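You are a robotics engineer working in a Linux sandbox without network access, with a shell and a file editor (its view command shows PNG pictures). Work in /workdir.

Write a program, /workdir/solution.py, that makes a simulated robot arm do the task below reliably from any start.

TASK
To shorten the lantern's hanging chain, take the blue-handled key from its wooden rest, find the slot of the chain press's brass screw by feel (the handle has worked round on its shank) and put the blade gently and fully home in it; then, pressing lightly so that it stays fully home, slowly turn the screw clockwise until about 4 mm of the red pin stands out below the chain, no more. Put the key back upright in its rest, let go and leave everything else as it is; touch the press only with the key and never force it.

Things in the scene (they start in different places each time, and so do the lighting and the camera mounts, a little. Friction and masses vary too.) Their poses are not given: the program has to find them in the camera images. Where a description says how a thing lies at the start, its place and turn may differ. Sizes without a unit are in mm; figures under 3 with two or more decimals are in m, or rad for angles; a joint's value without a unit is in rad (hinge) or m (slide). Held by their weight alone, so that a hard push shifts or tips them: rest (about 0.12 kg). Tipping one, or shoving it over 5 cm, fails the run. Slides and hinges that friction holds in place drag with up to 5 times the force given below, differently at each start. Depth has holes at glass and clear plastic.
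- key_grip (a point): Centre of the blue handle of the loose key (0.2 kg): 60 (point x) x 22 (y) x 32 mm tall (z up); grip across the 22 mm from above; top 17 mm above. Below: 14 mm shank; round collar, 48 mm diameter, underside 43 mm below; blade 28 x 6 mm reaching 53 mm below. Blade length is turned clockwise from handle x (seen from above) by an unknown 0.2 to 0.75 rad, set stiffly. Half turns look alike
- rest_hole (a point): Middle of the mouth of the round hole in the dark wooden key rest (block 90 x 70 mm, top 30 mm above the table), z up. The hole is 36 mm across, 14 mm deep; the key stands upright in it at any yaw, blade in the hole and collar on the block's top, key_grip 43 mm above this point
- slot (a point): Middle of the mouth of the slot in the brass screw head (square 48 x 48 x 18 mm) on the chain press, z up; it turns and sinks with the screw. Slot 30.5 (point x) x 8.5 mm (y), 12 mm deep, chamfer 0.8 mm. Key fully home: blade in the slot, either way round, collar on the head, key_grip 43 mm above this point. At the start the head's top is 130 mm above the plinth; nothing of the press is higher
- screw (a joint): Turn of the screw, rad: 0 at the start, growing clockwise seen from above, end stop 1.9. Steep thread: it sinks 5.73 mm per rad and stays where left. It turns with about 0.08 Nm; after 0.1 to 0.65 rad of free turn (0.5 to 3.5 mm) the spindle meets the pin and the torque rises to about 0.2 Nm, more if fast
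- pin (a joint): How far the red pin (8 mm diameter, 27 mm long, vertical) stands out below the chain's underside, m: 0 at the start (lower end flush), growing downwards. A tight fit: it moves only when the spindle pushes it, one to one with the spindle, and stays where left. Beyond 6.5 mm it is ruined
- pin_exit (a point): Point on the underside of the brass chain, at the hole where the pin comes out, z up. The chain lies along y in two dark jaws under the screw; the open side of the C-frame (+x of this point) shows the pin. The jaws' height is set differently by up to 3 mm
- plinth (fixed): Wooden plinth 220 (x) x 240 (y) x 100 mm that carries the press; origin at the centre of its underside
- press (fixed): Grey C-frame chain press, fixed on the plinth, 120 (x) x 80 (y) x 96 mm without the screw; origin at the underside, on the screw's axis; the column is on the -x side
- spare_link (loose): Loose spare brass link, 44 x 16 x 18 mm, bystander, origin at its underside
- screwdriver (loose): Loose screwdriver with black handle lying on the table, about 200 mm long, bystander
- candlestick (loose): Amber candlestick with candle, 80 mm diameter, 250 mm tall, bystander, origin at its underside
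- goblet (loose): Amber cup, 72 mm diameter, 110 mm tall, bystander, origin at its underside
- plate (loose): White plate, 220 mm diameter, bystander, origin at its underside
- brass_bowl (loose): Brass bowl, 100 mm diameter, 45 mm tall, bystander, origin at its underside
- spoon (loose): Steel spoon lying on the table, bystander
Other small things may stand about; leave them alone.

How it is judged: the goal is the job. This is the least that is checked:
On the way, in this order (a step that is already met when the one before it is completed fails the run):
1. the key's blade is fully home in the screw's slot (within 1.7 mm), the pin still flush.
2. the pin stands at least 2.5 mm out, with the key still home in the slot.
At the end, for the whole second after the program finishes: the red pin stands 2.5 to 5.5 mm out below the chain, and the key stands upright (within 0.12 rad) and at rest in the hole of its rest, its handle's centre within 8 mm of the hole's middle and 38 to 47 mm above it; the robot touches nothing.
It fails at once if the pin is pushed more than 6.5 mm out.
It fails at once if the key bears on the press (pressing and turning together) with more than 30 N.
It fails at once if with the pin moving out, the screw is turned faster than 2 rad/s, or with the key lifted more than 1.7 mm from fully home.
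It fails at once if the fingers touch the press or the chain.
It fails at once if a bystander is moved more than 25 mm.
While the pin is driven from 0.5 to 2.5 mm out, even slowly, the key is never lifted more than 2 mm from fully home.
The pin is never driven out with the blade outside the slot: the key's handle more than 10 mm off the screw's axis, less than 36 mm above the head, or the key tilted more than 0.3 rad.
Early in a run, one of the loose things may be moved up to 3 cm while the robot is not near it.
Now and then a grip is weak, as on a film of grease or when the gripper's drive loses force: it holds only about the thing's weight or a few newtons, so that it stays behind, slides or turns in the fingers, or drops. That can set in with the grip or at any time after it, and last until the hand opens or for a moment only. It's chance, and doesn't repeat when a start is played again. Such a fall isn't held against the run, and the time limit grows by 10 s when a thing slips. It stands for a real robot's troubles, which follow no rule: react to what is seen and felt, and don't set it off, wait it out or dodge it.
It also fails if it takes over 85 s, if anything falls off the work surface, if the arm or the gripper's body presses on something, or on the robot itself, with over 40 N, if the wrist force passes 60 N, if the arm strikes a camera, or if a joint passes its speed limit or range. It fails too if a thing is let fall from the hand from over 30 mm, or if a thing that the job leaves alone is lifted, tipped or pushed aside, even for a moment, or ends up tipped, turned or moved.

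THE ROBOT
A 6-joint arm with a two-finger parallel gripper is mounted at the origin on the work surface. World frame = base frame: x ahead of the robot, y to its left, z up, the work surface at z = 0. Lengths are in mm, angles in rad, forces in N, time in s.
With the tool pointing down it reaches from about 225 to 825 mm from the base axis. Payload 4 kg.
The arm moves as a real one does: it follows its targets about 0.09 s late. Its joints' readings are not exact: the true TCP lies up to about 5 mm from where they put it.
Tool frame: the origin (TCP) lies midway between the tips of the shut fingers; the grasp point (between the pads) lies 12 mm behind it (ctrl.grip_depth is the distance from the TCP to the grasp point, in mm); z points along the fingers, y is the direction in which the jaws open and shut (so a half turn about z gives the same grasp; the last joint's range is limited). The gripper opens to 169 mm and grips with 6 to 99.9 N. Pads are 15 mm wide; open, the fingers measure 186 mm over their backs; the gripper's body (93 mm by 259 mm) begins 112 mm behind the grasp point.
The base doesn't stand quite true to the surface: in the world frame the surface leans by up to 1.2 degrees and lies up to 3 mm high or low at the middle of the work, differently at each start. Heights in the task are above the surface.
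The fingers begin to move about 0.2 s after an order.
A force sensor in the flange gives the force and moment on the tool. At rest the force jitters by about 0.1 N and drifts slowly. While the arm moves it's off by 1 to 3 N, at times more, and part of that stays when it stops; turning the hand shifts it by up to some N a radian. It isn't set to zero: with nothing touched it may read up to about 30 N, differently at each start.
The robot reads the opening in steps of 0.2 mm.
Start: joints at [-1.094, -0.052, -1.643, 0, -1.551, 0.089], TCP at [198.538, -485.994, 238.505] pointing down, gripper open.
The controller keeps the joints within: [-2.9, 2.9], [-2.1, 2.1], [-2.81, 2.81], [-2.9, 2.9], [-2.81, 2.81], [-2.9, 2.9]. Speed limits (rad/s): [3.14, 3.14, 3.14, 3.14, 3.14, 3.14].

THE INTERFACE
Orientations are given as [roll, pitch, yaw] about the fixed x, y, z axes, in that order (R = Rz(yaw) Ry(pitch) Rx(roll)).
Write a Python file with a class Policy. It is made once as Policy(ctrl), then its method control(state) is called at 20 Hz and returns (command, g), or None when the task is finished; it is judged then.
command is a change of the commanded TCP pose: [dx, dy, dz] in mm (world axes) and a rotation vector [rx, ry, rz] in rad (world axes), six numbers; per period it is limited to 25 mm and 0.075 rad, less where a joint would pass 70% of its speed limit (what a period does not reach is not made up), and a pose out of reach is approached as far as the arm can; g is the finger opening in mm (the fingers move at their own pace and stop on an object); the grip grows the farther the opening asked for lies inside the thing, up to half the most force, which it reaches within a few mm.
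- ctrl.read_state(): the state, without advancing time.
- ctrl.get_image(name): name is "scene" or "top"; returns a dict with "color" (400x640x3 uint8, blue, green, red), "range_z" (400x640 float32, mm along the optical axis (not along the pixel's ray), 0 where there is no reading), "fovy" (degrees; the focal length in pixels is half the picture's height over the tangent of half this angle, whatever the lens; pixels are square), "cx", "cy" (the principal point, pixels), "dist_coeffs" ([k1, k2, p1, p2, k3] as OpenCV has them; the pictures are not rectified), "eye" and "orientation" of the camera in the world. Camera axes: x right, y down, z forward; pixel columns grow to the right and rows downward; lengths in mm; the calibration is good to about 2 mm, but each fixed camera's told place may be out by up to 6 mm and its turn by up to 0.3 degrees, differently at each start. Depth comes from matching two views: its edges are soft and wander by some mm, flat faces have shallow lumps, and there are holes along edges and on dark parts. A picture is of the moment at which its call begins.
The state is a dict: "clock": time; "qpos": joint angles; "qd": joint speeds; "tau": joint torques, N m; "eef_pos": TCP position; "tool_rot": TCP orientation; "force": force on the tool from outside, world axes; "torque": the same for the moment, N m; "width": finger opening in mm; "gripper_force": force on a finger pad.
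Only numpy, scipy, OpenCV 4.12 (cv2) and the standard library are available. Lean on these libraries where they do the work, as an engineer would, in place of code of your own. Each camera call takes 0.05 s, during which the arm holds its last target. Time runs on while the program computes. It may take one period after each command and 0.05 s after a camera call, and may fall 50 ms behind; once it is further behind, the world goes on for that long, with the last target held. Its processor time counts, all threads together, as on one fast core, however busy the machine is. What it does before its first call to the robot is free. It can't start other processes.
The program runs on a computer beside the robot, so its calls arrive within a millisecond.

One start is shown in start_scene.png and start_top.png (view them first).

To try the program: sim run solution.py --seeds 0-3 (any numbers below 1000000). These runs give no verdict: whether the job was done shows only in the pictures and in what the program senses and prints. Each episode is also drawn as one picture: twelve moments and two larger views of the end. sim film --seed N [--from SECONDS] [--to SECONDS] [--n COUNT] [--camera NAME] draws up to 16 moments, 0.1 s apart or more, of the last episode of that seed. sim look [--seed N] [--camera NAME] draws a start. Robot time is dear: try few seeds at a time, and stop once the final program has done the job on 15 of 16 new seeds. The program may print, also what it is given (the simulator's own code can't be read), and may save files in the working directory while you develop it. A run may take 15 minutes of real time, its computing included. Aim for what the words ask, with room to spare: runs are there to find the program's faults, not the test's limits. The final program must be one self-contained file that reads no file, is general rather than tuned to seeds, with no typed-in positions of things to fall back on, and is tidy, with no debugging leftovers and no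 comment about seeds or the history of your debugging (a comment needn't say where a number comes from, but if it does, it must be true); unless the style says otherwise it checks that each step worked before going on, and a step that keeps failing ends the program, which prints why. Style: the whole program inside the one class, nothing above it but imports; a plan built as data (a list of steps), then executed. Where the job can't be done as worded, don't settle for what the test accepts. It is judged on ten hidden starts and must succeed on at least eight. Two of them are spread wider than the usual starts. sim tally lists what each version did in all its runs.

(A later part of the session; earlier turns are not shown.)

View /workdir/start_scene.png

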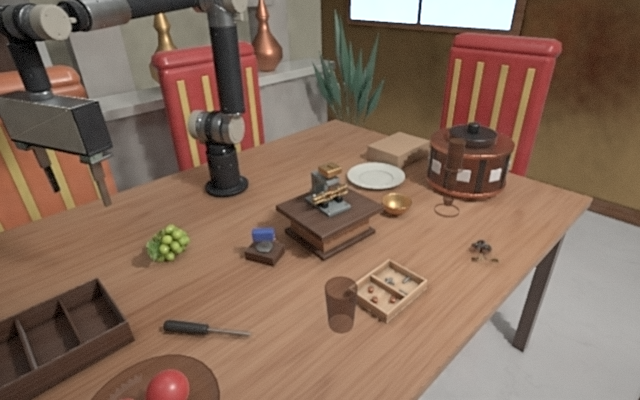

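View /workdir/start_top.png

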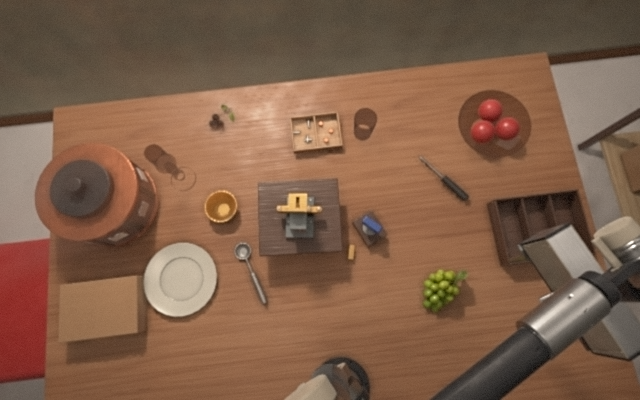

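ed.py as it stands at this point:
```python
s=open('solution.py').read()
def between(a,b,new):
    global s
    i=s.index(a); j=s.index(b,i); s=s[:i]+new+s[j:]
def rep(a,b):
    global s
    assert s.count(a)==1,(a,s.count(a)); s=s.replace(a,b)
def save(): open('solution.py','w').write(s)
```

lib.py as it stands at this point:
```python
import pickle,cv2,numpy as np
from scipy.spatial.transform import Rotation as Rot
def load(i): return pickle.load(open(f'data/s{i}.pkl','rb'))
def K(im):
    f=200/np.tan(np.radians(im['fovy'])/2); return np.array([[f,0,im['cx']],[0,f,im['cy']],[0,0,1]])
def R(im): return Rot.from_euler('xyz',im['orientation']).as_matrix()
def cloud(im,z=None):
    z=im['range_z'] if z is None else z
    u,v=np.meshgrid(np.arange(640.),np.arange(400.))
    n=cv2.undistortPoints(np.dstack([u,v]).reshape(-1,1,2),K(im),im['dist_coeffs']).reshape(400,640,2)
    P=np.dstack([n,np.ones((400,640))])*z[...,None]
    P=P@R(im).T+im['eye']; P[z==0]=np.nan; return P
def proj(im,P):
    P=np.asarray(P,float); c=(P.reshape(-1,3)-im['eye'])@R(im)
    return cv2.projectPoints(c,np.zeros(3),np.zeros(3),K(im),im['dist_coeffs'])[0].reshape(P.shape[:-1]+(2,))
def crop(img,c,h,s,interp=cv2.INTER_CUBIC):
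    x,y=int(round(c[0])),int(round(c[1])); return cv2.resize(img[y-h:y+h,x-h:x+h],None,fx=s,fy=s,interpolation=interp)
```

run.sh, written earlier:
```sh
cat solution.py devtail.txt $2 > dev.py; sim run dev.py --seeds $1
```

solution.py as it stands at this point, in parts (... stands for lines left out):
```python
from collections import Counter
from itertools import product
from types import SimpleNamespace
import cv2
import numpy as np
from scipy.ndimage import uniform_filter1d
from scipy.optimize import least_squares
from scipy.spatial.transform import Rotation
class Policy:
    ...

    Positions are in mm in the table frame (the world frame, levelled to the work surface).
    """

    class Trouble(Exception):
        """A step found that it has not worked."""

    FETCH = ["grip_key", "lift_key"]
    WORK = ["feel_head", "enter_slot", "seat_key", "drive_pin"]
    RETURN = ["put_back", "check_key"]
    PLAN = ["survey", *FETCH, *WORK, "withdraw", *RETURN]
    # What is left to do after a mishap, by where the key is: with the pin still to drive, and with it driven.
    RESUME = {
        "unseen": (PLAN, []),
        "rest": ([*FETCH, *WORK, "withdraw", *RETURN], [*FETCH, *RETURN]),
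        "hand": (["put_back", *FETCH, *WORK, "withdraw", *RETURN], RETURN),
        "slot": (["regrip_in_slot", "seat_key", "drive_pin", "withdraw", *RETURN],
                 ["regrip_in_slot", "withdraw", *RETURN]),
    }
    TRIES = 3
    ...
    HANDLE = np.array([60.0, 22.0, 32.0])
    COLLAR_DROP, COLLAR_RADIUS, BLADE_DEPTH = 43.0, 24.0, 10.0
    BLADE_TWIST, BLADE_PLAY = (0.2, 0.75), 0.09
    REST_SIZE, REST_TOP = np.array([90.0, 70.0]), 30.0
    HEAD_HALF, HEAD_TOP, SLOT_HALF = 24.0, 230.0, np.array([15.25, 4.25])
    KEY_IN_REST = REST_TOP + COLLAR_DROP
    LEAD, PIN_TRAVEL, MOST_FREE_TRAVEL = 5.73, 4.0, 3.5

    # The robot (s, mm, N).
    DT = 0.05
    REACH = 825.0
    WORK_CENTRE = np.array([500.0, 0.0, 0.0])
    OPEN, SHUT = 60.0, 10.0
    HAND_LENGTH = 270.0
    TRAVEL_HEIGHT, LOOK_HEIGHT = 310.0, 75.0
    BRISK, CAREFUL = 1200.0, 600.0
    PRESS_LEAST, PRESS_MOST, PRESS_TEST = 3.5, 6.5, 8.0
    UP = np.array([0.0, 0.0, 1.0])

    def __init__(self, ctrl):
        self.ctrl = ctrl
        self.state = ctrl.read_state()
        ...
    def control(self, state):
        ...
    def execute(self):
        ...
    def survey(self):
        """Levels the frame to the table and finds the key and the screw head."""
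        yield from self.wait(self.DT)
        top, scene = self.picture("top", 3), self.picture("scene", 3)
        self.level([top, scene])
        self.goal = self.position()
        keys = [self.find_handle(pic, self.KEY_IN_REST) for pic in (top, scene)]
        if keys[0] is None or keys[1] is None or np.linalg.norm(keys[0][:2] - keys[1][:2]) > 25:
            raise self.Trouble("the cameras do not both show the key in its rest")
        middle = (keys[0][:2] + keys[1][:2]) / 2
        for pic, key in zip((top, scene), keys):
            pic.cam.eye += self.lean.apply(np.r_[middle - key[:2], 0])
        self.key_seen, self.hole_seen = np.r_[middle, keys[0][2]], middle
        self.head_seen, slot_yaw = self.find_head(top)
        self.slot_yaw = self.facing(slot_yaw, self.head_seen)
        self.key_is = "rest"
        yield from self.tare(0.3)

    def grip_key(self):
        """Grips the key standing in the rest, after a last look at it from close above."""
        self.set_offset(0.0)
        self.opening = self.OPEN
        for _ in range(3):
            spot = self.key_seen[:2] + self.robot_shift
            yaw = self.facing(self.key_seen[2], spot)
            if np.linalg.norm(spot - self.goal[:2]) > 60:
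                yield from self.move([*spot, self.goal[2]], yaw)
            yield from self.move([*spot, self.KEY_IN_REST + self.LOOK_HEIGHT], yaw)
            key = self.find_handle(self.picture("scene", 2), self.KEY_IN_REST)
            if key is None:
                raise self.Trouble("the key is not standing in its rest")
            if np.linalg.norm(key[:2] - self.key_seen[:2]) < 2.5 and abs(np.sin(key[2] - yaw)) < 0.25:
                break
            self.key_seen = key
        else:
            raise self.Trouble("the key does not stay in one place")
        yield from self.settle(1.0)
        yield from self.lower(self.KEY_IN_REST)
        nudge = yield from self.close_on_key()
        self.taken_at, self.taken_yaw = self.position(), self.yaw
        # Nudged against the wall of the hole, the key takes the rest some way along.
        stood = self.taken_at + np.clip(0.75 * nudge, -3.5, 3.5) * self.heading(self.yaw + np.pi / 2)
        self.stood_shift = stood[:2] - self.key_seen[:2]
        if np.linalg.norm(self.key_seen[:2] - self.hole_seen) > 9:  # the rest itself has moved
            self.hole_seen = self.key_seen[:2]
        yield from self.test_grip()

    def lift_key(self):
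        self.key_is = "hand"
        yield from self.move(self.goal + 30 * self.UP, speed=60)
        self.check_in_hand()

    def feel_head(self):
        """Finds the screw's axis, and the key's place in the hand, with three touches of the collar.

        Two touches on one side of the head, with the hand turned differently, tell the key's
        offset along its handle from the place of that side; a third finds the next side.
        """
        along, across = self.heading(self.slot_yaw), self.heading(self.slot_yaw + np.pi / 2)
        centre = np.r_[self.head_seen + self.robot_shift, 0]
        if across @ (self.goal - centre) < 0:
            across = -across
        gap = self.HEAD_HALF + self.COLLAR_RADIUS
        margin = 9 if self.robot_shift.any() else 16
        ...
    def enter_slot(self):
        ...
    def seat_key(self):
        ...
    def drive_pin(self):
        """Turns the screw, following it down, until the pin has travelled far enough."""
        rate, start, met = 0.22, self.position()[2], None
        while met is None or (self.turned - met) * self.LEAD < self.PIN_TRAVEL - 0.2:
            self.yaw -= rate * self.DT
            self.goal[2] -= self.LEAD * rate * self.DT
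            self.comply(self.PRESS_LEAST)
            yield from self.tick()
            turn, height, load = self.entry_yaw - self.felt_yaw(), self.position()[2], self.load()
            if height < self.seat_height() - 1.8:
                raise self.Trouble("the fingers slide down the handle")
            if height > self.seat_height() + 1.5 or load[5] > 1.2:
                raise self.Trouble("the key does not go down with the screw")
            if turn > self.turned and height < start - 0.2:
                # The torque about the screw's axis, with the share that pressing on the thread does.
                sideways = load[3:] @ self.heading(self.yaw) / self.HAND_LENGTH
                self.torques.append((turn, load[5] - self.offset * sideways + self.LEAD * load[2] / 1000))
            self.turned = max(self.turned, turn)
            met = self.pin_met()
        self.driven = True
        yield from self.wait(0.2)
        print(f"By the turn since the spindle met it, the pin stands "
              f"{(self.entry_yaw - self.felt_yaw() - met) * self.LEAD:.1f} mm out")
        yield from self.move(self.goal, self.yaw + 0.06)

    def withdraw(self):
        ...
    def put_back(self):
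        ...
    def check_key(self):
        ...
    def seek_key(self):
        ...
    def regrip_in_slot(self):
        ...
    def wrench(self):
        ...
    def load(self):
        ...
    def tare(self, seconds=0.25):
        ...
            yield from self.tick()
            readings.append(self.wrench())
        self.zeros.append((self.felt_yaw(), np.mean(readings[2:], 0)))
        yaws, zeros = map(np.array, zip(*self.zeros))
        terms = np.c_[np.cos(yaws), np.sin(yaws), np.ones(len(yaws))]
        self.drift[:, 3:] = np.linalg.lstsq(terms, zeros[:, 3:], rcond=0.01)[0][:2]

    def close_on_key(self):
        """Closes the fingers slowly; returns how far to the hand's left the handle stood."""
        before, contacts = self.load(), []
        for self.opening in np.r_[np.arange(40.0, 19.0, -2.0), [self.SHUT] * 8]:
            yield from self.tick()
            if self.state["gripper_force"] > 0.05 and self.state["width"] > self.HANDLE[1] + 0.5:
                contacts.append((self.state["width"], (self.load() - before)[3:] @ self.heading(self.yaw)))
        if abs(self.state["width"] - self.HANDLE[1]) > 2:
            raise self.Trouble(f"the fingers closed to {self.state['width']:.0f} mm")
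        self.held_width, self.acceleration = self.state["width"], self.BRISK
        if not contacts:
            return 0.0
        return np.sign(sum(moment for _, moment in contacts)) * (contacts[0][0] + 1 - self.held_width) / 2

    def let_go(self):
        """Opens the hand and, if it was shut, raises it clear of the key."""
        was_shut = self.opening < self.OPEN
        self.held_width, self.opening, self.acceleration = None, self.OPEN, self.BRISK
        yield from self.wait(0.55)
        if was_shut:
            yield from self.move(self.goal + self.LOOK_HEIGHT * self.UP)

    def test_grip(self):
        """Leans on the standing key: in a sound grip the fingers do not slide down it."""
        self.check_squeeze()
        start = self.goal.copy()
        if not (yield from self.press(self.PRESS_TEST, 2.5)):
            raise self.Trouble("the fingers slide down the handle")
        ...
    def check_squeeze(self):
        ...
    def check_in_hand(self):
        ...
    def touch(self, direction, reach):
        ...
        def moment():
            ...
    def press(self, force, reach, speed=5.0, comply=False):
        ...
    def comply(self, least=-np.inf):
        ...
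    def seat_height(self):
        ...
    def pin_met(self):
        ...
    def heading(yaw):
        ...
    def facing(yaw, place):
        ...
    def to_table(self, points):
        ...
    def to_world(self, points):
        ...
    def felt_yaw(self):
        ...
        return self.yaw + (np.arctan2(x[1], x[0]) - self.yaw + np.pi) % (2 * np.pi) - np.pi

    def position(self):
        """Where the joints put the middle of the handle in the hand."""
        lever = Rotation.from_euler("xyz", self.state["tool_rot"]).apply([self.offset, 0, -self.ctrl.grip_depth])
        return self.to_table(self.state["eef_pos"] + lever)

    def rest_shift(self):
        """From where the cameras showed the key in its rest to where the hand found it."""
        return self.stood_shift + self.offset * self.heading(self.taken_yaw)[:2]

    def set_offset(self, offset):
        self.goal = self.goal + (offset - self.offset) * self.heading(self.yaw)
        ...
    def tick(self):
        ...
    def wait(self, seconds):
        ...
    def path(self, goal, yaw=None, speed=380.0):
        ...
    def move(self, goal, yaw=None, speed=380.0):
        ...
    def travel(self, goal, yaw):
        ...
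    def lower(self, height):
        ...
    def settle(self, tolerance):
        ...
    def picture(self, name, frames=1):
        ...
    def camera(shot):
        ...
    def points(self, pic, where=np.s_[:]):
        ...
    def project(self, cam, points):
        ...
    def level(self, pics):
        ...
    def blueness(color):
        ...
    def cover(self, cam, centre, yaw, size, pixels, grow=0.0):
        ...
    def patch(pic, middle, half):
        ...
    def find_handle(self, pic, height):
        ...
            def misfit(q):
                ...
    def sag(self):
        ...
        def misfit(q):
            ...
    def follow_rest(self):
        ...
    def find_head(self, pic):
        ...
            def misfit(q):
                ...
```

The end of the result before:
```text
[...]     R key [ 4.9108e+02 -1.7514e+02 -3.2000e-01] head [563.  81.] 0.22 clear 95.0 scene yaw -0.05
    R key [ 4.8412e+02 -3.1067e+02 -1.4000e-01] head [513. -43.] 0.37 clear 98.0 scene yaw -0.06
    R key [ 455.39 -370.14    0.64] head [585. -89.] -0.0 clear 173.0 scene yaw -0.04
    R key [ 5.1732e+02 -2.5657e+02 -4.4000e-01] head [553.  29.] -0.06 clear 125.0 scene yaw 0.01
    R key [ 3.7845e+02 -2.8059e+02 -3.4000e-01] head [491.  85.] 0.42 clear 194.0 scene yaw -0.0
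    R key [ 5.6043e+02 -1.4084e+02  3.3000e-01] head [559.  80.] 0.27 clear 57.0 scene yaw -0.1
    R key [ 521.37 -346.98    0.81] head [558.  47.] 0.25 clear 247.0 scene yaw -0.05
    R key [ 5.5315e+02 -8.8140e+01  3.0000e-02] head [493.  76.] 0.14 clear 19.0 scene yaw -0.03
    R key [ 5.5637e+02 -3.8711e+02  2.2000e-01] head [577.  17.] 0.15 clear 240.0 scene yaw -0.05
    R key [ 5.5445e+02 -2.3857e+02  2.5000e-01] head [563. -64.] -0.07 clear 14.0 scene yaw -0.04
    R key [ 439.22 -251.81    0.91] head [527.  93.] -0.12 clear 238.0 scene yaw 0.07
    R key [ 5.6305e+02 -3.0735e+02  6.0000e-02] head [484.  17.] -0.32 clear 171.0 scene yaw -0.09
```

```bash
cd /workdir; cat > edit4.py <<'E'
from ed import *
rep('FETCH = ["grip_key", "lift_key"]','FETCH = ["hover", "make_room", "grip_key", "lift_key"]')
rep('''    def grip_key(self):
        """Grips the key standing in the rest, after a last look at it from close above."""''','''    def hover(self):
        """Brings the open hand over the key and looks again, in case it has been moved."""''')
rep('''                break
            self.key_seen = key
        else:
            raise self.Trouble("the key does not stay in one place")
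        yield from self.settle(1.0)
''','''                return
            self.key_seen = key
        raise self.Trouble("the key does not stay in one place")

    def make_room(self):
        """If the gripper's long body would come down on the press, first turns the key by its ends."""
        if self.clearance(self.yaw) > self.ROOM:
            return
        endwise = self.facing(self.yaw + np.pi / 2, self.goal)
        turn = max(np.linspace(-1.0, 1.0, 21),
                   key=lambda a: min(self.clearance(endwise + a), self.clearance(endwise + a + np.pi / 2)))
        if min(self.clearance(endwise + a) for a in np.linspace(0, turn, 6)) < self.ROOM / 2:
            raise self.Trouble("the key stands too near the press for the gripper")
        wide = self.HANDLE[0] + self.OPEN - self.HANDLE[1]
        self.opening = wide
        yield from self.move(self.goal, endwise)
        yield from self.lower(self.KEY_IN_REST)
        for self.opening in np.r_[np.arange(18.0, -6.0, -2.0), [-6.0] * 6] + self.HANDLE[0]:
            yield from self.tick()
        yield from self.move(self.goal, endwise + turn)
        self.opening = wide
        yield from self.wait(0.55)
        yield from self.move(self.goal + self.LOOK_HEIGHT * self.UP)
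        self.key_seen[2] += turn
        yield from self.hover()
        if self.clearance(self.yaw) < self.ROOM / 2:
            raise self.Trouble("the key has not turned")

    def grip_key(self):
        yield from self.settle(1.0)
''')
rep('''        self.slot_yaw = self.facing(slot_yaw, self.head_seen)
''','''        self.slot_yaw = self.facing(slot_yaw, self.head_seen)
        p = self.points(top).reshape(-1, 3)
        tall = p[:, 2] > self.KEY_IN_REST + self.BODY_SETBACK - 10
        self.press_seen = p[tall & (np.linalg.norm(p[:, :2] - self.head_seen, axis=1) < 110), :2]
''')
rep('''    def rest_shift(self):''','''    def clearance(self, yaw):
        """The gap between the press and the gripper's body when it holds the key in the rest."""
        local = (self.press_seen - self.key_seen[:2]) @ Rotation.from_euler("z", yaw).as_matrix()[:2, :2]
        return np.linalg.norm(np.maximum(abs(local) - self.BODY_SIZE / 2, 0), axis=1).min()

    def rest_shift(self):''')
rep("    HAND_LENGTH = 270.0\n","    HAND_LENGTH = 270.0\n    BODY_SIZE, BODY_SETBACK, ROOM = np.array([93.0, 259.0]), 112.0, 20.0\n")
save()
E
python3 edit4.py; sh run.sh 126,137,12,7
```

```text
seed 126: ran (54.61 s, 0.21 s of it while the program computed)
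  peaks (forces smoothed over 0.04 s; joint_speed as a share of its limit): {'wrist_N': 8.55, 'joint_speed': 0.43}
  printed:
    By the turn since the spindle met it, the pin stands 3.9 mm out
    Done after 53.1 s
    id 25551 shift [-3.43 -8.55] off 1.0 twist 0.61
    0.1 key [ 552.85 -187.42    0.11] | 0.1 key [ 550.08 -177.91    0.  ] | 3.4 key [-0.36 -0.3  -0.  ] | 11.9 key [-2.3  -2.53 -0.66] | 12.2 key [-2.26 -2.54 -0.66] | 15.7 nudge -5.17 | 17.2 sag 2.28 | 20.4 sag -0.8 | 28.6 sag -3.08 | 37.2 high -0.04 | 44.0 met 0.74 T 0.09 0.22 sunk 7.83 | 45.4 sag -1.72 | 47.5 sag 0.8 | 51.8 release -0.0 | 53.1 key [ 0.98  0.33 -0.7 ]
seed 137: ran (54.99 s, 0.19 s of it while the program computed)
  peaks (forces smoothed over 0.04 s; joint_speed as a share of its limit): {'wrist_N': 8.16, 'joint_speed': 0.53}
  printed:
    By the turn since the spindle met it, the pin stands 3.9 mm out
    Done after 53.5 s
    id 23355 shift [ 2.11 -2.9 ] off 0.0 twist 0.44
    0.1 key [ 549.09 -239.88    0.25] | 0.1 key [ 559.81 -237.26    0.21] | 3.2 key [-0.02 -0.07  0.22] | 11.5 key [-1.93 -2.05  0.78] | 11.8 key [-1.87 -2.01  0.79] | 15.3 nudge 0.0 | 16.9 sag -1.55 | 21.2 sag 2.28 | 29.6 sag -0.43 | 38.5 high -0.04 | 43.9 met 0.41 T 0.1 0.22 sunk 5.83 | 45.2 sag 1.16 | 48.2 sag -0.91 | 52.1 release -0.04 | 53.5 key [-0.29 -0.38  0.78]
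seed 12: ran (50.1 s, 0.2 s of it while the program computed)
  peaks (forces smoothed over 0.04 s; joint_speed as a share of its limit): {'wrist_N': 8.58, 'joint_speed': 0.57}
  printed:
    By the turn since the spindle met it, the pin stands 3.9 mm out
    Done after 48.6 s
    id 24074 shift [-3.62 -5.35] off -5.18 twist 0.69
    0.1 key [ 494.16 -334.84    0.11] | 0.1 key [ 496.12 -329.36    0.08] | 3.0 key [ 0.67 -0.28  0.09] | 6.7 nudge 3.15 | 8.2 sag 0.07 | 12.4 sag 0.19 | 21.1 sag -0.94 | 30.6 high -0.1 | 38.0 met 0.86 T 0.08 0.24 sunk 8.33 | 39.7 sag -0.1 | 43.0 sag 0.14 | 47.2 release -0.04 | 48.6 key [0.78 0.06 0.07]
seed 7: ran (48.47 s, 0.22 s of it while the program computed)
  peaks (forces smoothed over 0.04 s; joint_speed as a share of its limit): {'wrist_N': 7.9, 'joint_speed': 0.52}
  printed:
    By the turn since the spindle met it, the pin stands 3.9 mm out
    Done after 46.9 s
    id 22537 shift [ 1.31 -6.69] off -1.33 twist 0.66
    0.1 key [ 424.44 -125.74    0.5 ] | 0.1 key [ 424.88 -113.5     0.43] | 3.5 key [ 0.42 -0.22 -2.71] | 6.8 nudge -4.16 | 8.3 sag -0.99 | 12.5 sag -0.59 | 21.1 sag -4.4 | 30.8 high -0.06 | 37.3 met 0.67 T 0.08 0.22 sunk 7.27 | 38.5 sag -1.06 | 41.4 sag -1.57 | 45.6 release -0.04 | 46.9 key [1.52 0.2  0.41]
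seed 7 drawn, picture: /workdir/pics/film_69_7.png
seed 12 drawn, picture: /workdir/pics/film_69_12.png
seed 126 drawn, picture: /workdir/pics/film_69_126.png
seed 137 drawn, picture: /workdir/pics/film_69_137.png
4 run
```

```bash
cd /workdir; cat > t_el.txt <<'E'

_D=Policy
class Policy(_D):
    def drive_pin(s):
        a=s.picture('scene',12).color
        yield from super().drive_pin()
        b=s.picture('scene',12).color
        R=[]
        for rate,n in((-.22,50),(.22,66)):
            for i in range(n):
                s.yaw-=rate*s.DT; s.goal[2]-=s.LEAD*rate*s.DT; s.comply(3.5); yield from s.tick()
                l=s.load(); R.append((s.entry_yaw-s.felt_yaw(),s.home-s.position()[2],l[5]+l[2]*.00573))
        pickle.dump((R,a,b,s.project(s.cams['scene'],[*s.head_seen,150])[0],s.torques),open('/workdir/data/el%d.pkl'%s.ctrl_id,'wb'))
E
sh run.sh 1,11 t_el.txt | grep -v key; cat > v11.py <<'E'
import pickle,glob
from lib import *
o=[]
for f in glob.glob('data/el*.pkl'):
    R,a,b,uv,T=pickle.load(open(f,'rb')); R=np.array(R); T=np.array(T)
    im=np.full((400,800,3),255,np.uint8)
    for x in np.arange(0,1.6,.1): cv2.line(im,(int(x*500),0),(int(x*500),400),(220,)*3); cv2.putText(im,'%.1f'%x,(int(x*500),12),0,.4,(0,0,0))
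    for P,c in((T,(0,0,0)),(R[:50,::2],(255,0,0)),(R[50:,::2],(0,0,255))): cv2.polylines(im,[np.c_[P[:,0]*500,270-P[:,1]*900].astype(np.int32)],False,c)
    o.append(np.hstack([im]+[crop(np.clip(x*1.3,0,255).astype(np.uint8),uv,20,10) for x in(a,b)]))
cv2.imwrite('a.png',np.vstack(o))
E
python3 v11.py
```

View /workdir/a.png

```text
seed 1: ran (51.78 s, 0.13 s of it while the program computed)
  peaks (forces smoothed over 0.04 s; joint_speed as a share of its limit): {'wrist_N': 8.92, 'joint_speed': 0.57}
  printed:
    By the turn since the spindle met it, the pin stands 4.0 mm out
    Done after 50.3 s
    id 25952 shift [ 1.1  -5.78] off -0.99 twist 0.6
seed 11: ran (52.19 s, 0.14 s of it while the program computed)
  peaks (forces smoothed over 0.04 s; joint_speed as a share of its limit): {'wrist_N': 10.44, 'joint_speed': 0.48}
  printed:
    By the turn since the spindle met it, the pin stands 3.9 mm out
    Done after 50.7 s
    id 23596 shift [3.37 0.93] off 1.97 twist 0.63
seed 1 drawn, picture: /workdir/pics/film_71_1.png
seed 11 drawn, picture: /workdir/pics/film_71_11.png
2 run
```

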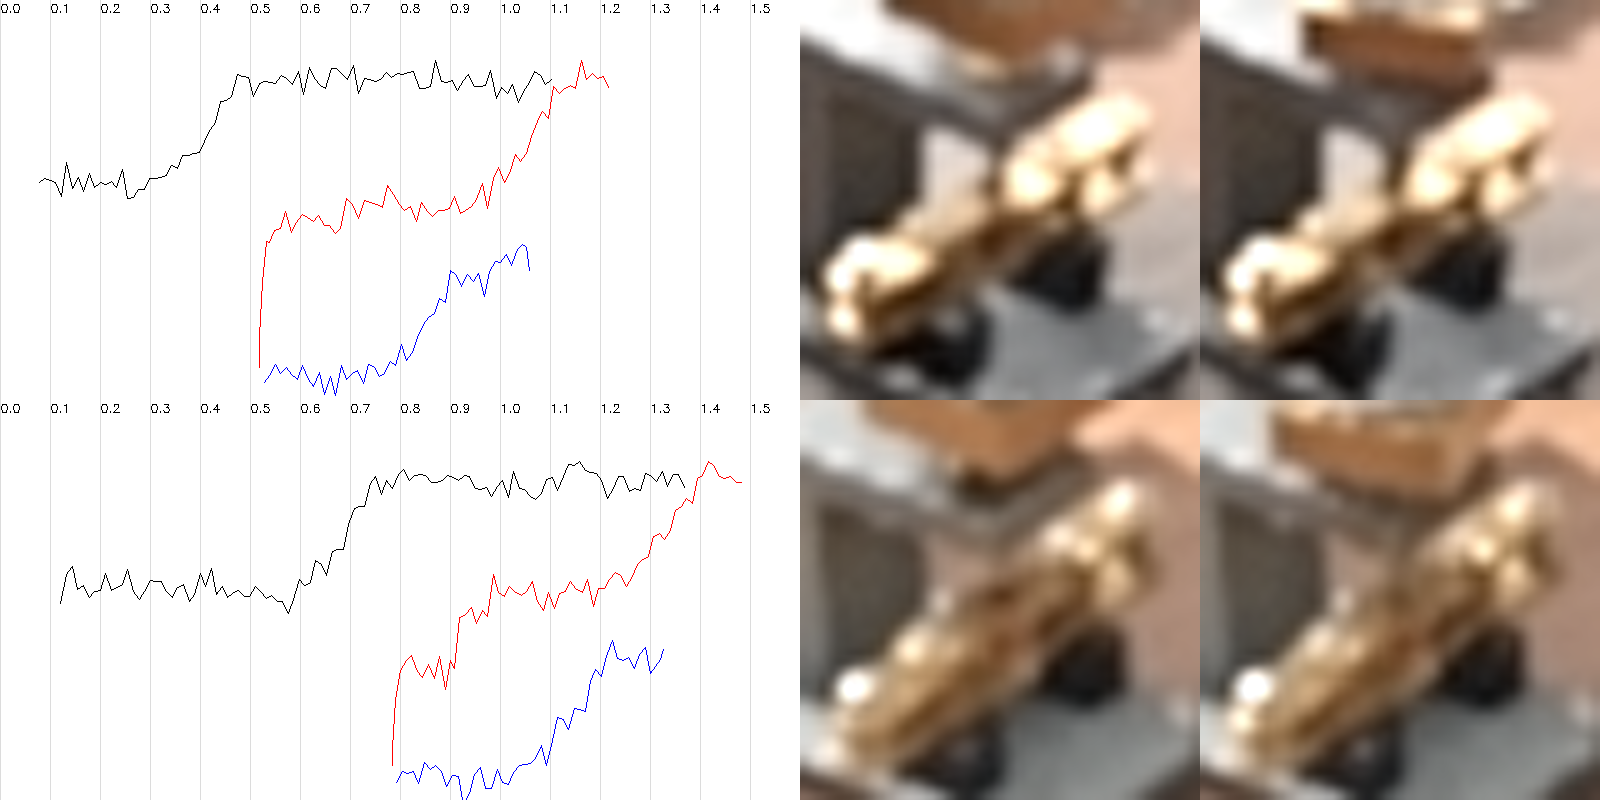

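```bash
cd /workdir; sed -i 's/ \* self.LEAD < self.PIN_TRAVEL - 0.2:/ * self.LEAD < self.PIN_TRAVEL:/' solution.py
cat > mk.py <<'E'
import sys
# step, delay, duration, opening, hide force
step,delay,dur,g,hide=sys.argv[1:6]
open('t_inj.txt','w').write(f'''
_D=Policy
class Policy(_D):
    over=False; on=False
    def inject(s,st):
        if s.on and {hide} and st['width']>18: st=dict(st,gripper_force=50.0,width=21.8)
        return st
    def meddle(s,r):
        t=s.state['clock']-s.t_step.get('{step}',1e9)-{delay}
        if t>0 and (t>{dur} or r[1]>30): s.over=True
        s.on=t>0 and (not s.over or t<{dur}+.35 and r[1]<30 and {dur}<5)
        return (r[0],{g}) if t>0 and not s.over else r
''')
E
t(){ echo "== $*"; S=$1; shift; python3 mk.py $*; sh run.sh $S t_inj.txt | grep -v -E "drawn|run$"; }
t 20 drive_pin 2.2 99 21.75 0
t 21 lift_key 0 1.0 23 1
t 22 withdraw 0.5 1.2 23 1
t 23 feel_head 1 99 21.75 1
```

```text
== 20 drive_pin 2.2 99 21.75 0
seed 20: ran (48.4 s, 0.15 s of it while the program computed)
  peaks (forces smoothed over 0.04 s; joint_speed as a share of its limit): {'wrist_N': 9.1, 'joint_speed': 0.43}
  printed:
    31.1 s: drive_pin failed: the grip gives way (9 N at 22.0 mm)
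    By the turn since the spindle met it, the pin stands 4.1 mm out
    Done after 47.0 s
    id 25608 shift [-4.86  1.13] off -6.44 twist 0.36
    0.1 key [ 445.88 -400.67    0.11] | 0.1 key [ 448.83 -398.76    0.04] | 3.0 key [-2.34  0.38  0.04] | 6.3 nudge 7.55 | 7.9 sag -3.75 | 12.0 sag 0.51 | 21.5 sag 0.24 | 28.6 high -0.0 | 33.2 nudge 0.0 | 33.8 high -0.15 | 37.3 met 0.48 T 0.07 0.2 sunk 6.48 | 38.4 sag 1.13 | 41.5 sag -3.21 | 45.6 release 0.08 | 47.0 key [-1.47 -2.73  0.02]
== 21 lift_key 0 1.0 23 1
seed 21: ran (54.65 s, 0.25 s of it while the program computed)
  peaks (forces smoothed over 0.04 s; joint_speed as a share of its limit): {'wrist_N': 8.56, 'joint_speed': 0.49}
  printed:
    8.8 s: lift_key failed: the key has slid 28 mm down in the fingers
    9.3 s: put_back failed: the key has left the fingers
    By the turn since the spindle met it, the pin stands 4.1 mm out
    Done after 53.1 s
    id 29367 shift [-5.03 -4.23] off -5.64 twist 0.42
    0.1 key [ 674.92 -216.99    0.32] | 0.1 key [ 673.87 -220.27    0.24] | 3.8 key [ 0.12 -0.09  0.24] | 7.1 nudge -1.14 | 8.8 sag 28.18 | 9.0 sag 29.53 | 9.3 release 31.26 | 10.5 key [-2.98  1.    0.23] | 11.0 key [-3.11  1.08  0.22] | 14.1 nudge -1.96 | 15.8 sag -3.4 | 19.9 sag 1.26 | 28.7 sag -2.16 | 36.3 high -0.05 | 43.3 met 0.74 T 0.08 0.21 sunk 7.92 | 44.7 sag -0.2 | 47.9 sag -3.02 | 51.8 release -0.06 | 53.1 key [ 0.7  -0.09  0.22]
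== 22 withdraw 0.5 1.2 23 1
seed 22: ran (51.78 s, 0.18 s of it while the program computed)
  peaks (forces smoothed over 0.04 s; joint_speed as a share of its limit): {'wrist_N': 8.39, 'joint_speed': 0.56}
  printed:
    By the turn since the spindle met it, the pin stands 4.1 mm out
    38.1 s: withdraw failed: the key has slid 30 mm down in the fingers
    Done after 50.3 s
    id 25380 shift [ 0.29 -1.85] off -0.97 twist 0.57
    0.1 key [ 498.99 -179.29    0.97] | 0.1 key [ 505.32 -170.93   -2.13] | 4.0 key [ 0.19 -0.03  1.01] | 7.4 nudge -1.14 | 9.0 sag -0.66 | 13.2 sag 0.74 | 21.8 sag -0.82 | 30.5 high -0.05 | 36.8 met 0.58 T 0.07 0.19 sunk 6.73 | 38.1 sag 29.78 | 38.1 sag 29.81 | 40.6 nudge 0.0 | 42.1 sag -0.06 | 45.0 sag -0.16 | 48.9 release 0.04 | 50.3 key [1.73 1.06 0.96]
== 23 feel_head 1 99 21.75 1
seed 23: ran (48.89 s, 0.19 s of it while the program computed)
  peaks (forces smoothed over 0.04 s; joint_speed as a share of its limit): {'wrist_N': 8.91, 'joint_speed': 0.57}
  printed:
    By the turn since the spindle met it, the pin stands 4.1 mm out
    Done after 47.4 s
    id 25227 shift [-4.23  0.49] off -2.5 twist 0.7
    0.1 key [ 442.36 -134.49    0.47] | 0.1 key [ 441.73 -130.24   -2.75] | 3.4 key [-0.19 -0.1  -2.74] | 6.8 nudge 3.15 | 8.2 sag -2.68 | 12.5 sag -2.48 | 21.5 sag -2.63 | 30.7 high -0.03 | 37.5 met 0.7 T 0.08 0.22 sunk 7.47 | 38.8 sag -1.82 | 41.9 sag -1.79 | 46.0 release 0.07 | 47.4 key [ 0.11 -0.07 -2.79]
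```

```bash
cd /workdir; t(){ echo "== $*"; S=$1; shift; python3 mk.py $*; sh run.sh $S t_inj.txt | grep -v -E "drawn|run$"; }
t 24 feel_head 1 99 21.95 1
t 25 enter_slot 3.5 99 21.95 1
t 26 drive_pin 1 99 21.95 1
cat > t_mv.txt <<'E'

_D=Policy
class Policy(_D):
    def withdraw(s):
        yield from super().withdraw(); s.true=s.hole_seen.copy(); s.hole_seen=s.hole_seen+[19,-21]
    def follow_rest(s):
        super().follow_rest(); s.note('resterr',s.hole_seen-s.true)
E
sh run.sh 27 t_mv.txt
```

```text
== 24 feel_head 1 99 21.95 1
seed 24: ran (53.81 s, 0.16 s of it while the program computed)
  peaks (forces smoothed over 0.04 s; joint_speed as a share of its limit): {'wrist_N': 8.26, 'joint_speed': 0.6}
  printed:
    34.1 s: seat_key failed: the hand stops -0.6 mm from where the key is home
    By the turn since the spindle met it, the pin stands 4.1 mm out
    Done after 52.3 s
    id 24510 shift [-0.89 -5.64] off -1.07 twist 0.6
    0.1 key [ 451.11 -231.32    0.07] | 0.1 key [ 458.02 -231.22   -0.02] | 3.0 key [ 0.38  0.01 -0.02] | 6.3 nudge -3.15 | 7.9 sag -0.9 | 11.7 sag -2.32 | 20.1 sag -2.01 | 36.2 nudge -1.14 | 36.9 high -0.16 | 43.2 met 0.59 T 0.09 0.22 sunk 6.47 | 44.5 sag 0.68 | 47.0 sag 1.08 | 51.0 release 2.32 | 52.3 key [ 2.21 -0.12 -0.01]
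== 25 enter_slot 3.5 99 21.95 1
seed 25: ran (44.09 s, 0.19 s of it while the program computed)
  peaks (forces smoothed over 0.04 s; joint_speed as a share of its limit): {'wrist_N': 8.82, 'joint_speed': 0.51}
  printed:
    By the turn since the spindle met it, the pin stands 4.2 mm out
    Done after 42.6 s
    id 26642 shift [ 1.1 -1.2] off -0.93 twist 0.33
    0.1 key [ 486.1  -286.51    0.13] | 0.1 key [ 487.71 -286.69    0.02] | 3.0 key [-0.49 -0.04  0.02] | 6.3 nudge 2.15 | 8.0 sag -2.8 | 11.7 sag -1.21 | 20.3 sag -2.85 | 28.2 high -0.15 | 33.7 met 0.41 T 0.1 0.21 sunk 6.45 | 35.1 sag 5.91 | 37.9 sag 5.88 | 41.2 sag 6.93 | 41.2 release 7.85 | 42.6 key [ 0.17 -0.17  0.02]
== 26 drive_pin 1 99 21.95 1
seed 26: ran (50.53 s, 0.12 s of it while the program computed)
  peaks (forces smoothed over 0.04 s; joint_speed as a share of its limit): {'wrist_N': 8.81, 'joint_speed': 0.56}
  printed:
    By the turn since the spindle met it, the pin stands 4.1 mm out
    Done after 49.1 s
    id 27985 shift [ 7.48 -6.96] off 3.82 twist 0.37
    0.1 key [ 561.81 -140.88    0.25] | 0.1 key [ 561.48 -128.3     0.15] | 3.5 key [ 1.2  -0.1   0.15] | 6.7 nudge -7.55 | 8.5 sag -4.95 | 12.4 sag -3.65 | 20.0 sag -3.39 | 27.8 high -0.07 | 34.1 met 0.58 T 0.05 0.2 sunk 7.09 | 35.4 sag -5.07 | 38.3 sag -4.52 | 41.2 sag -5.15 | 41.4 sag -4.83 | 43.8 sag -4.01 | 44.0 sag -4.09 | 47.7 release -0.48 | 49.1 key [-2.44  1.95  0.16]
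seed 27: ran (47.88 s, 0.18 s of it while the program computed)
  peaks (forces smoothed over 0.04 s; joint_speed as a share of its limit): {'wrist_N': 8.4, 'joint_speed': 0.59}
  printed:
    By the turn since the spindle met it, the pin stands 4.1 mm out
    Done after 46.4 s
    id 23203 shift [-4.11 -1.56] off -4.55 twist 0.34
    0.1 key [ 641.83 -140.45   -0.07] | 0.1 key [ 648.35 -137.3    -0.15] | 3.8 key [-0.03 -0.1  -0.15] | 7.2 nudge -2.15 | 8.7 sag -0.27 | 12.3 sag 1.99 | 21.9 sag 0.48 | 29.9 high -0.0 | 36.3 met 0.62 T 0.1 0.22 sunk 6.92 | 38.4 sag 1.57 | 38.4 resterr [ 1. -1.] | 41.0 sag -1.0 | 45.0 release -0.06 | 46.4 key [ 0.94 -0.41 -0.15]
seed 27 drawn, picture: /workdir/pics/film_79_27.png
1 run
```

```bash
cd /workdir; cat > edit5.py <<'E'
from ed import *
between("    def close_on_key","    def let_go",'''    def close_on_key(self):
        """Closes the fingers slowly, shifting the hand towards the one that touches first.

        Returns where the handle stood, as far as that can be felt: across the jaws.
        """
        start, left = self.position(), self.heading(self.yaw + np.pi / 2)
        free, touching, aside = [], [], 0.0
        for self.opening in np.r_[np.arange(42.0, 19.0, -1.5), [self.SHUT] * 7]:
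            yield from self.tick()
            spare, moment = self.state["width"] - self.HANDLE[1], self.load()[3:] @ self.heading(self.yaw)
            if not free or (self.state["gripper_force"] < 0.05 and not touching):
                free.append(moment)
            elif len(touching) < 2 and spare > 0.5:
                touching.append(moment)
                aside = np.copysign(abs(aside) or spare / 2 + 0.4, np.mean(touching) - np.mean(free))
                if len(touching) == 2:
                    self.goal = self.goal + (aside - np.clip(aside, -2, 2)) * left
        if abs(self.state["width"] - self.HANDLE[1]) > 2:
            raise self.Trouble(f"the fingers closed to {self.state['width']:.0f} mm")
        self.held_width, self.acceleration = self.state["width"], self.BRISK
        return start + aside * left

''')
between("        nudge = yield from","        if np.linalg.norm(self.key_seen[:2] - self.hole_seen) > 9",'''        stood = yield from self.close_on_key()
        self.taken_at, self.taken_yaw = self.position(), self.yaw
        self.stood_shift = stood[:2] - self.key_seen[:2]
''')
save()
E
python3 edit5.py; sed -i "s/r=yield from super().close_on_key(); s.note('nudge',r); return r/p=s.position(); r=yield from super().close_on_key(); l=s.heading(s.yaw+np.pi\/2); s.note('aside',(r-p)@l,'left',(r-s.position())@l); return r/" devtail.txt; sh run.sh 20,26,7,126
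```

```text
seed 20: ran (46.78 s, 0.18 s of it while the program computed)
  peaks (forces smoothed over 0.04 s; joint_speed as a share of its limit): {'wrist_N': 9.7, 'joint_speed': 0.43}
  printed:
    By the turn since the spindle met it, the pin stands 4.1 mm out
    Done after 45.3 s
    id 25608 shift [-4.93  1.18] off -5.1 twist 0.37
    0.1 key [ 445.88 -400.67    0.11] | 0.1 key [ 448.83 -398.76    0.04] | 3.0 key [-2.22  0.36  0.04] | 6.6 aside 7.88 left 2.33 | 8.6 sag -5.37 | 12.6 sag -1.36 | 22.1 sag -1.25 | 29.4 high -0.02 | 35.1 met 0.47 T 0.07 0.21 sunk 6.53 | 36.8 sag -0.97 | 40.0 sag -3.79 | 44.0 release -0.15 | 45.3 key [-1.2   0.91  0.02]
seed 26: ran (45.88 s, 0.23 s of it while the program computed)
  peaks (forces smoothed over 0.04 s; joint_speed as a share of its limit): {'wrist_N': 9.32, 'joint_speed': 0.56}
  printed:
    By the turn since the spindle met it, the pin stands 4.2 mm out
    Done after 44.4 s
    id 27985 shift [ 7.51 -6.98] off 5.36 twist 0.37
    0.1 key [ 561.81 -140.88    0.25] | 0.1 key [ 561.48 -128.3     0.15] | 3.6 key [ 1.16 -0.13  0.15] | 7.0 aside -7.06 left -1.34 | 9.1 sag -1.3 | 13.0 sag -2.6 | 20.6 sag -2.87 | 28.5 high -0.03 | 34.8 met 0.57 T 0.08 0.21 sunk 6.93 | 35.8 sag -5.21 | 38.7 sag -3.31 | 43.0 release -0.34 | 44.4 key [2.61 1.23 0.15]
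seed 7: ran (49.18 s, 0.28 s of it while the program computed)
  peaks (forces smoothed over 0.04 s; joint_speed as a share of its limit): {'wrist_N': 8.74, 'joint_speed': 0.53}
  printed:
    By the turn since the spindle met it, the pin stands 4.1 mm out
    Done after 47.6 s
    id 22537 shift [ 1.3  -6.66] off -1.09 twist 0.67
    0.1 key [ 424.44 -125.74    0.5 ] | 0.1 key [ 424.88 -113.5     0.43] | 3.5 key [ 0.38 -0.22  0.44] | 7.1 aside -4.04 left -3.03 | 8.9 sag -2.39 | 13.1 sag -2.05 | 21.3 sag -5.7 | 31.3 high -0.08 | 38.0 met 0.67 T 0.08 0.22 sunk 7.42 | 39.2 sag -2.55 | 42.1 sag -2.99 | 46.3 release -0.13 | 47.6 key [ 1.63 -0.4  -2.74]
seed 126: ran (54.86 s, 0.26 s of it while the program computed)
  peaks (forces smoothed over 0.04 s; joint_speed as a share of its limit): {'wrist_N': 8.56, 'joint_speed': 0.43}
  printed:
    By the turn since the spindle met it, the pin stands 4.1 mm out
    Done after 53.4 s
    id 25551 shift [-3.41 -8.59] off 1.06 twist 0.57
    0.1 key [ 552.85 -187.42    0.11] | 0.1 key [ 550.08 -177.91    0.  ] | 3.5 key [-0.22 -0.37 -0.  ] | 12.0 key [-2.3  -2.57 -0.66] | 12.2 key [-2.26 -2.56 -0.66] | 15.9 aside -4.77 left -1.55 | 17.8 sag 0.95 | 20.9 sag -2.07 | 29.2 sag -4.38 | 37.6 high -0.03 | 44.6 met 0.73 T 0.09 0.21 sunk 8.08 | 45.9 sag -3.02 | 48.1 sag -0.68 | 52.0 release -0.1 | 53.4 key [ 0.75 -0.83 -0.67]
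seed 7 drawn, picture: /workdir/pics/film_83_7.png
seed 20 drawn, picture: /workdir/pics/film_83_20.png
seed 26 drawn, picture: /workdir/pics/film_83_26.png
seed 126 drawn, picture: /workdir/pics/film_83_126.png
4 run
```

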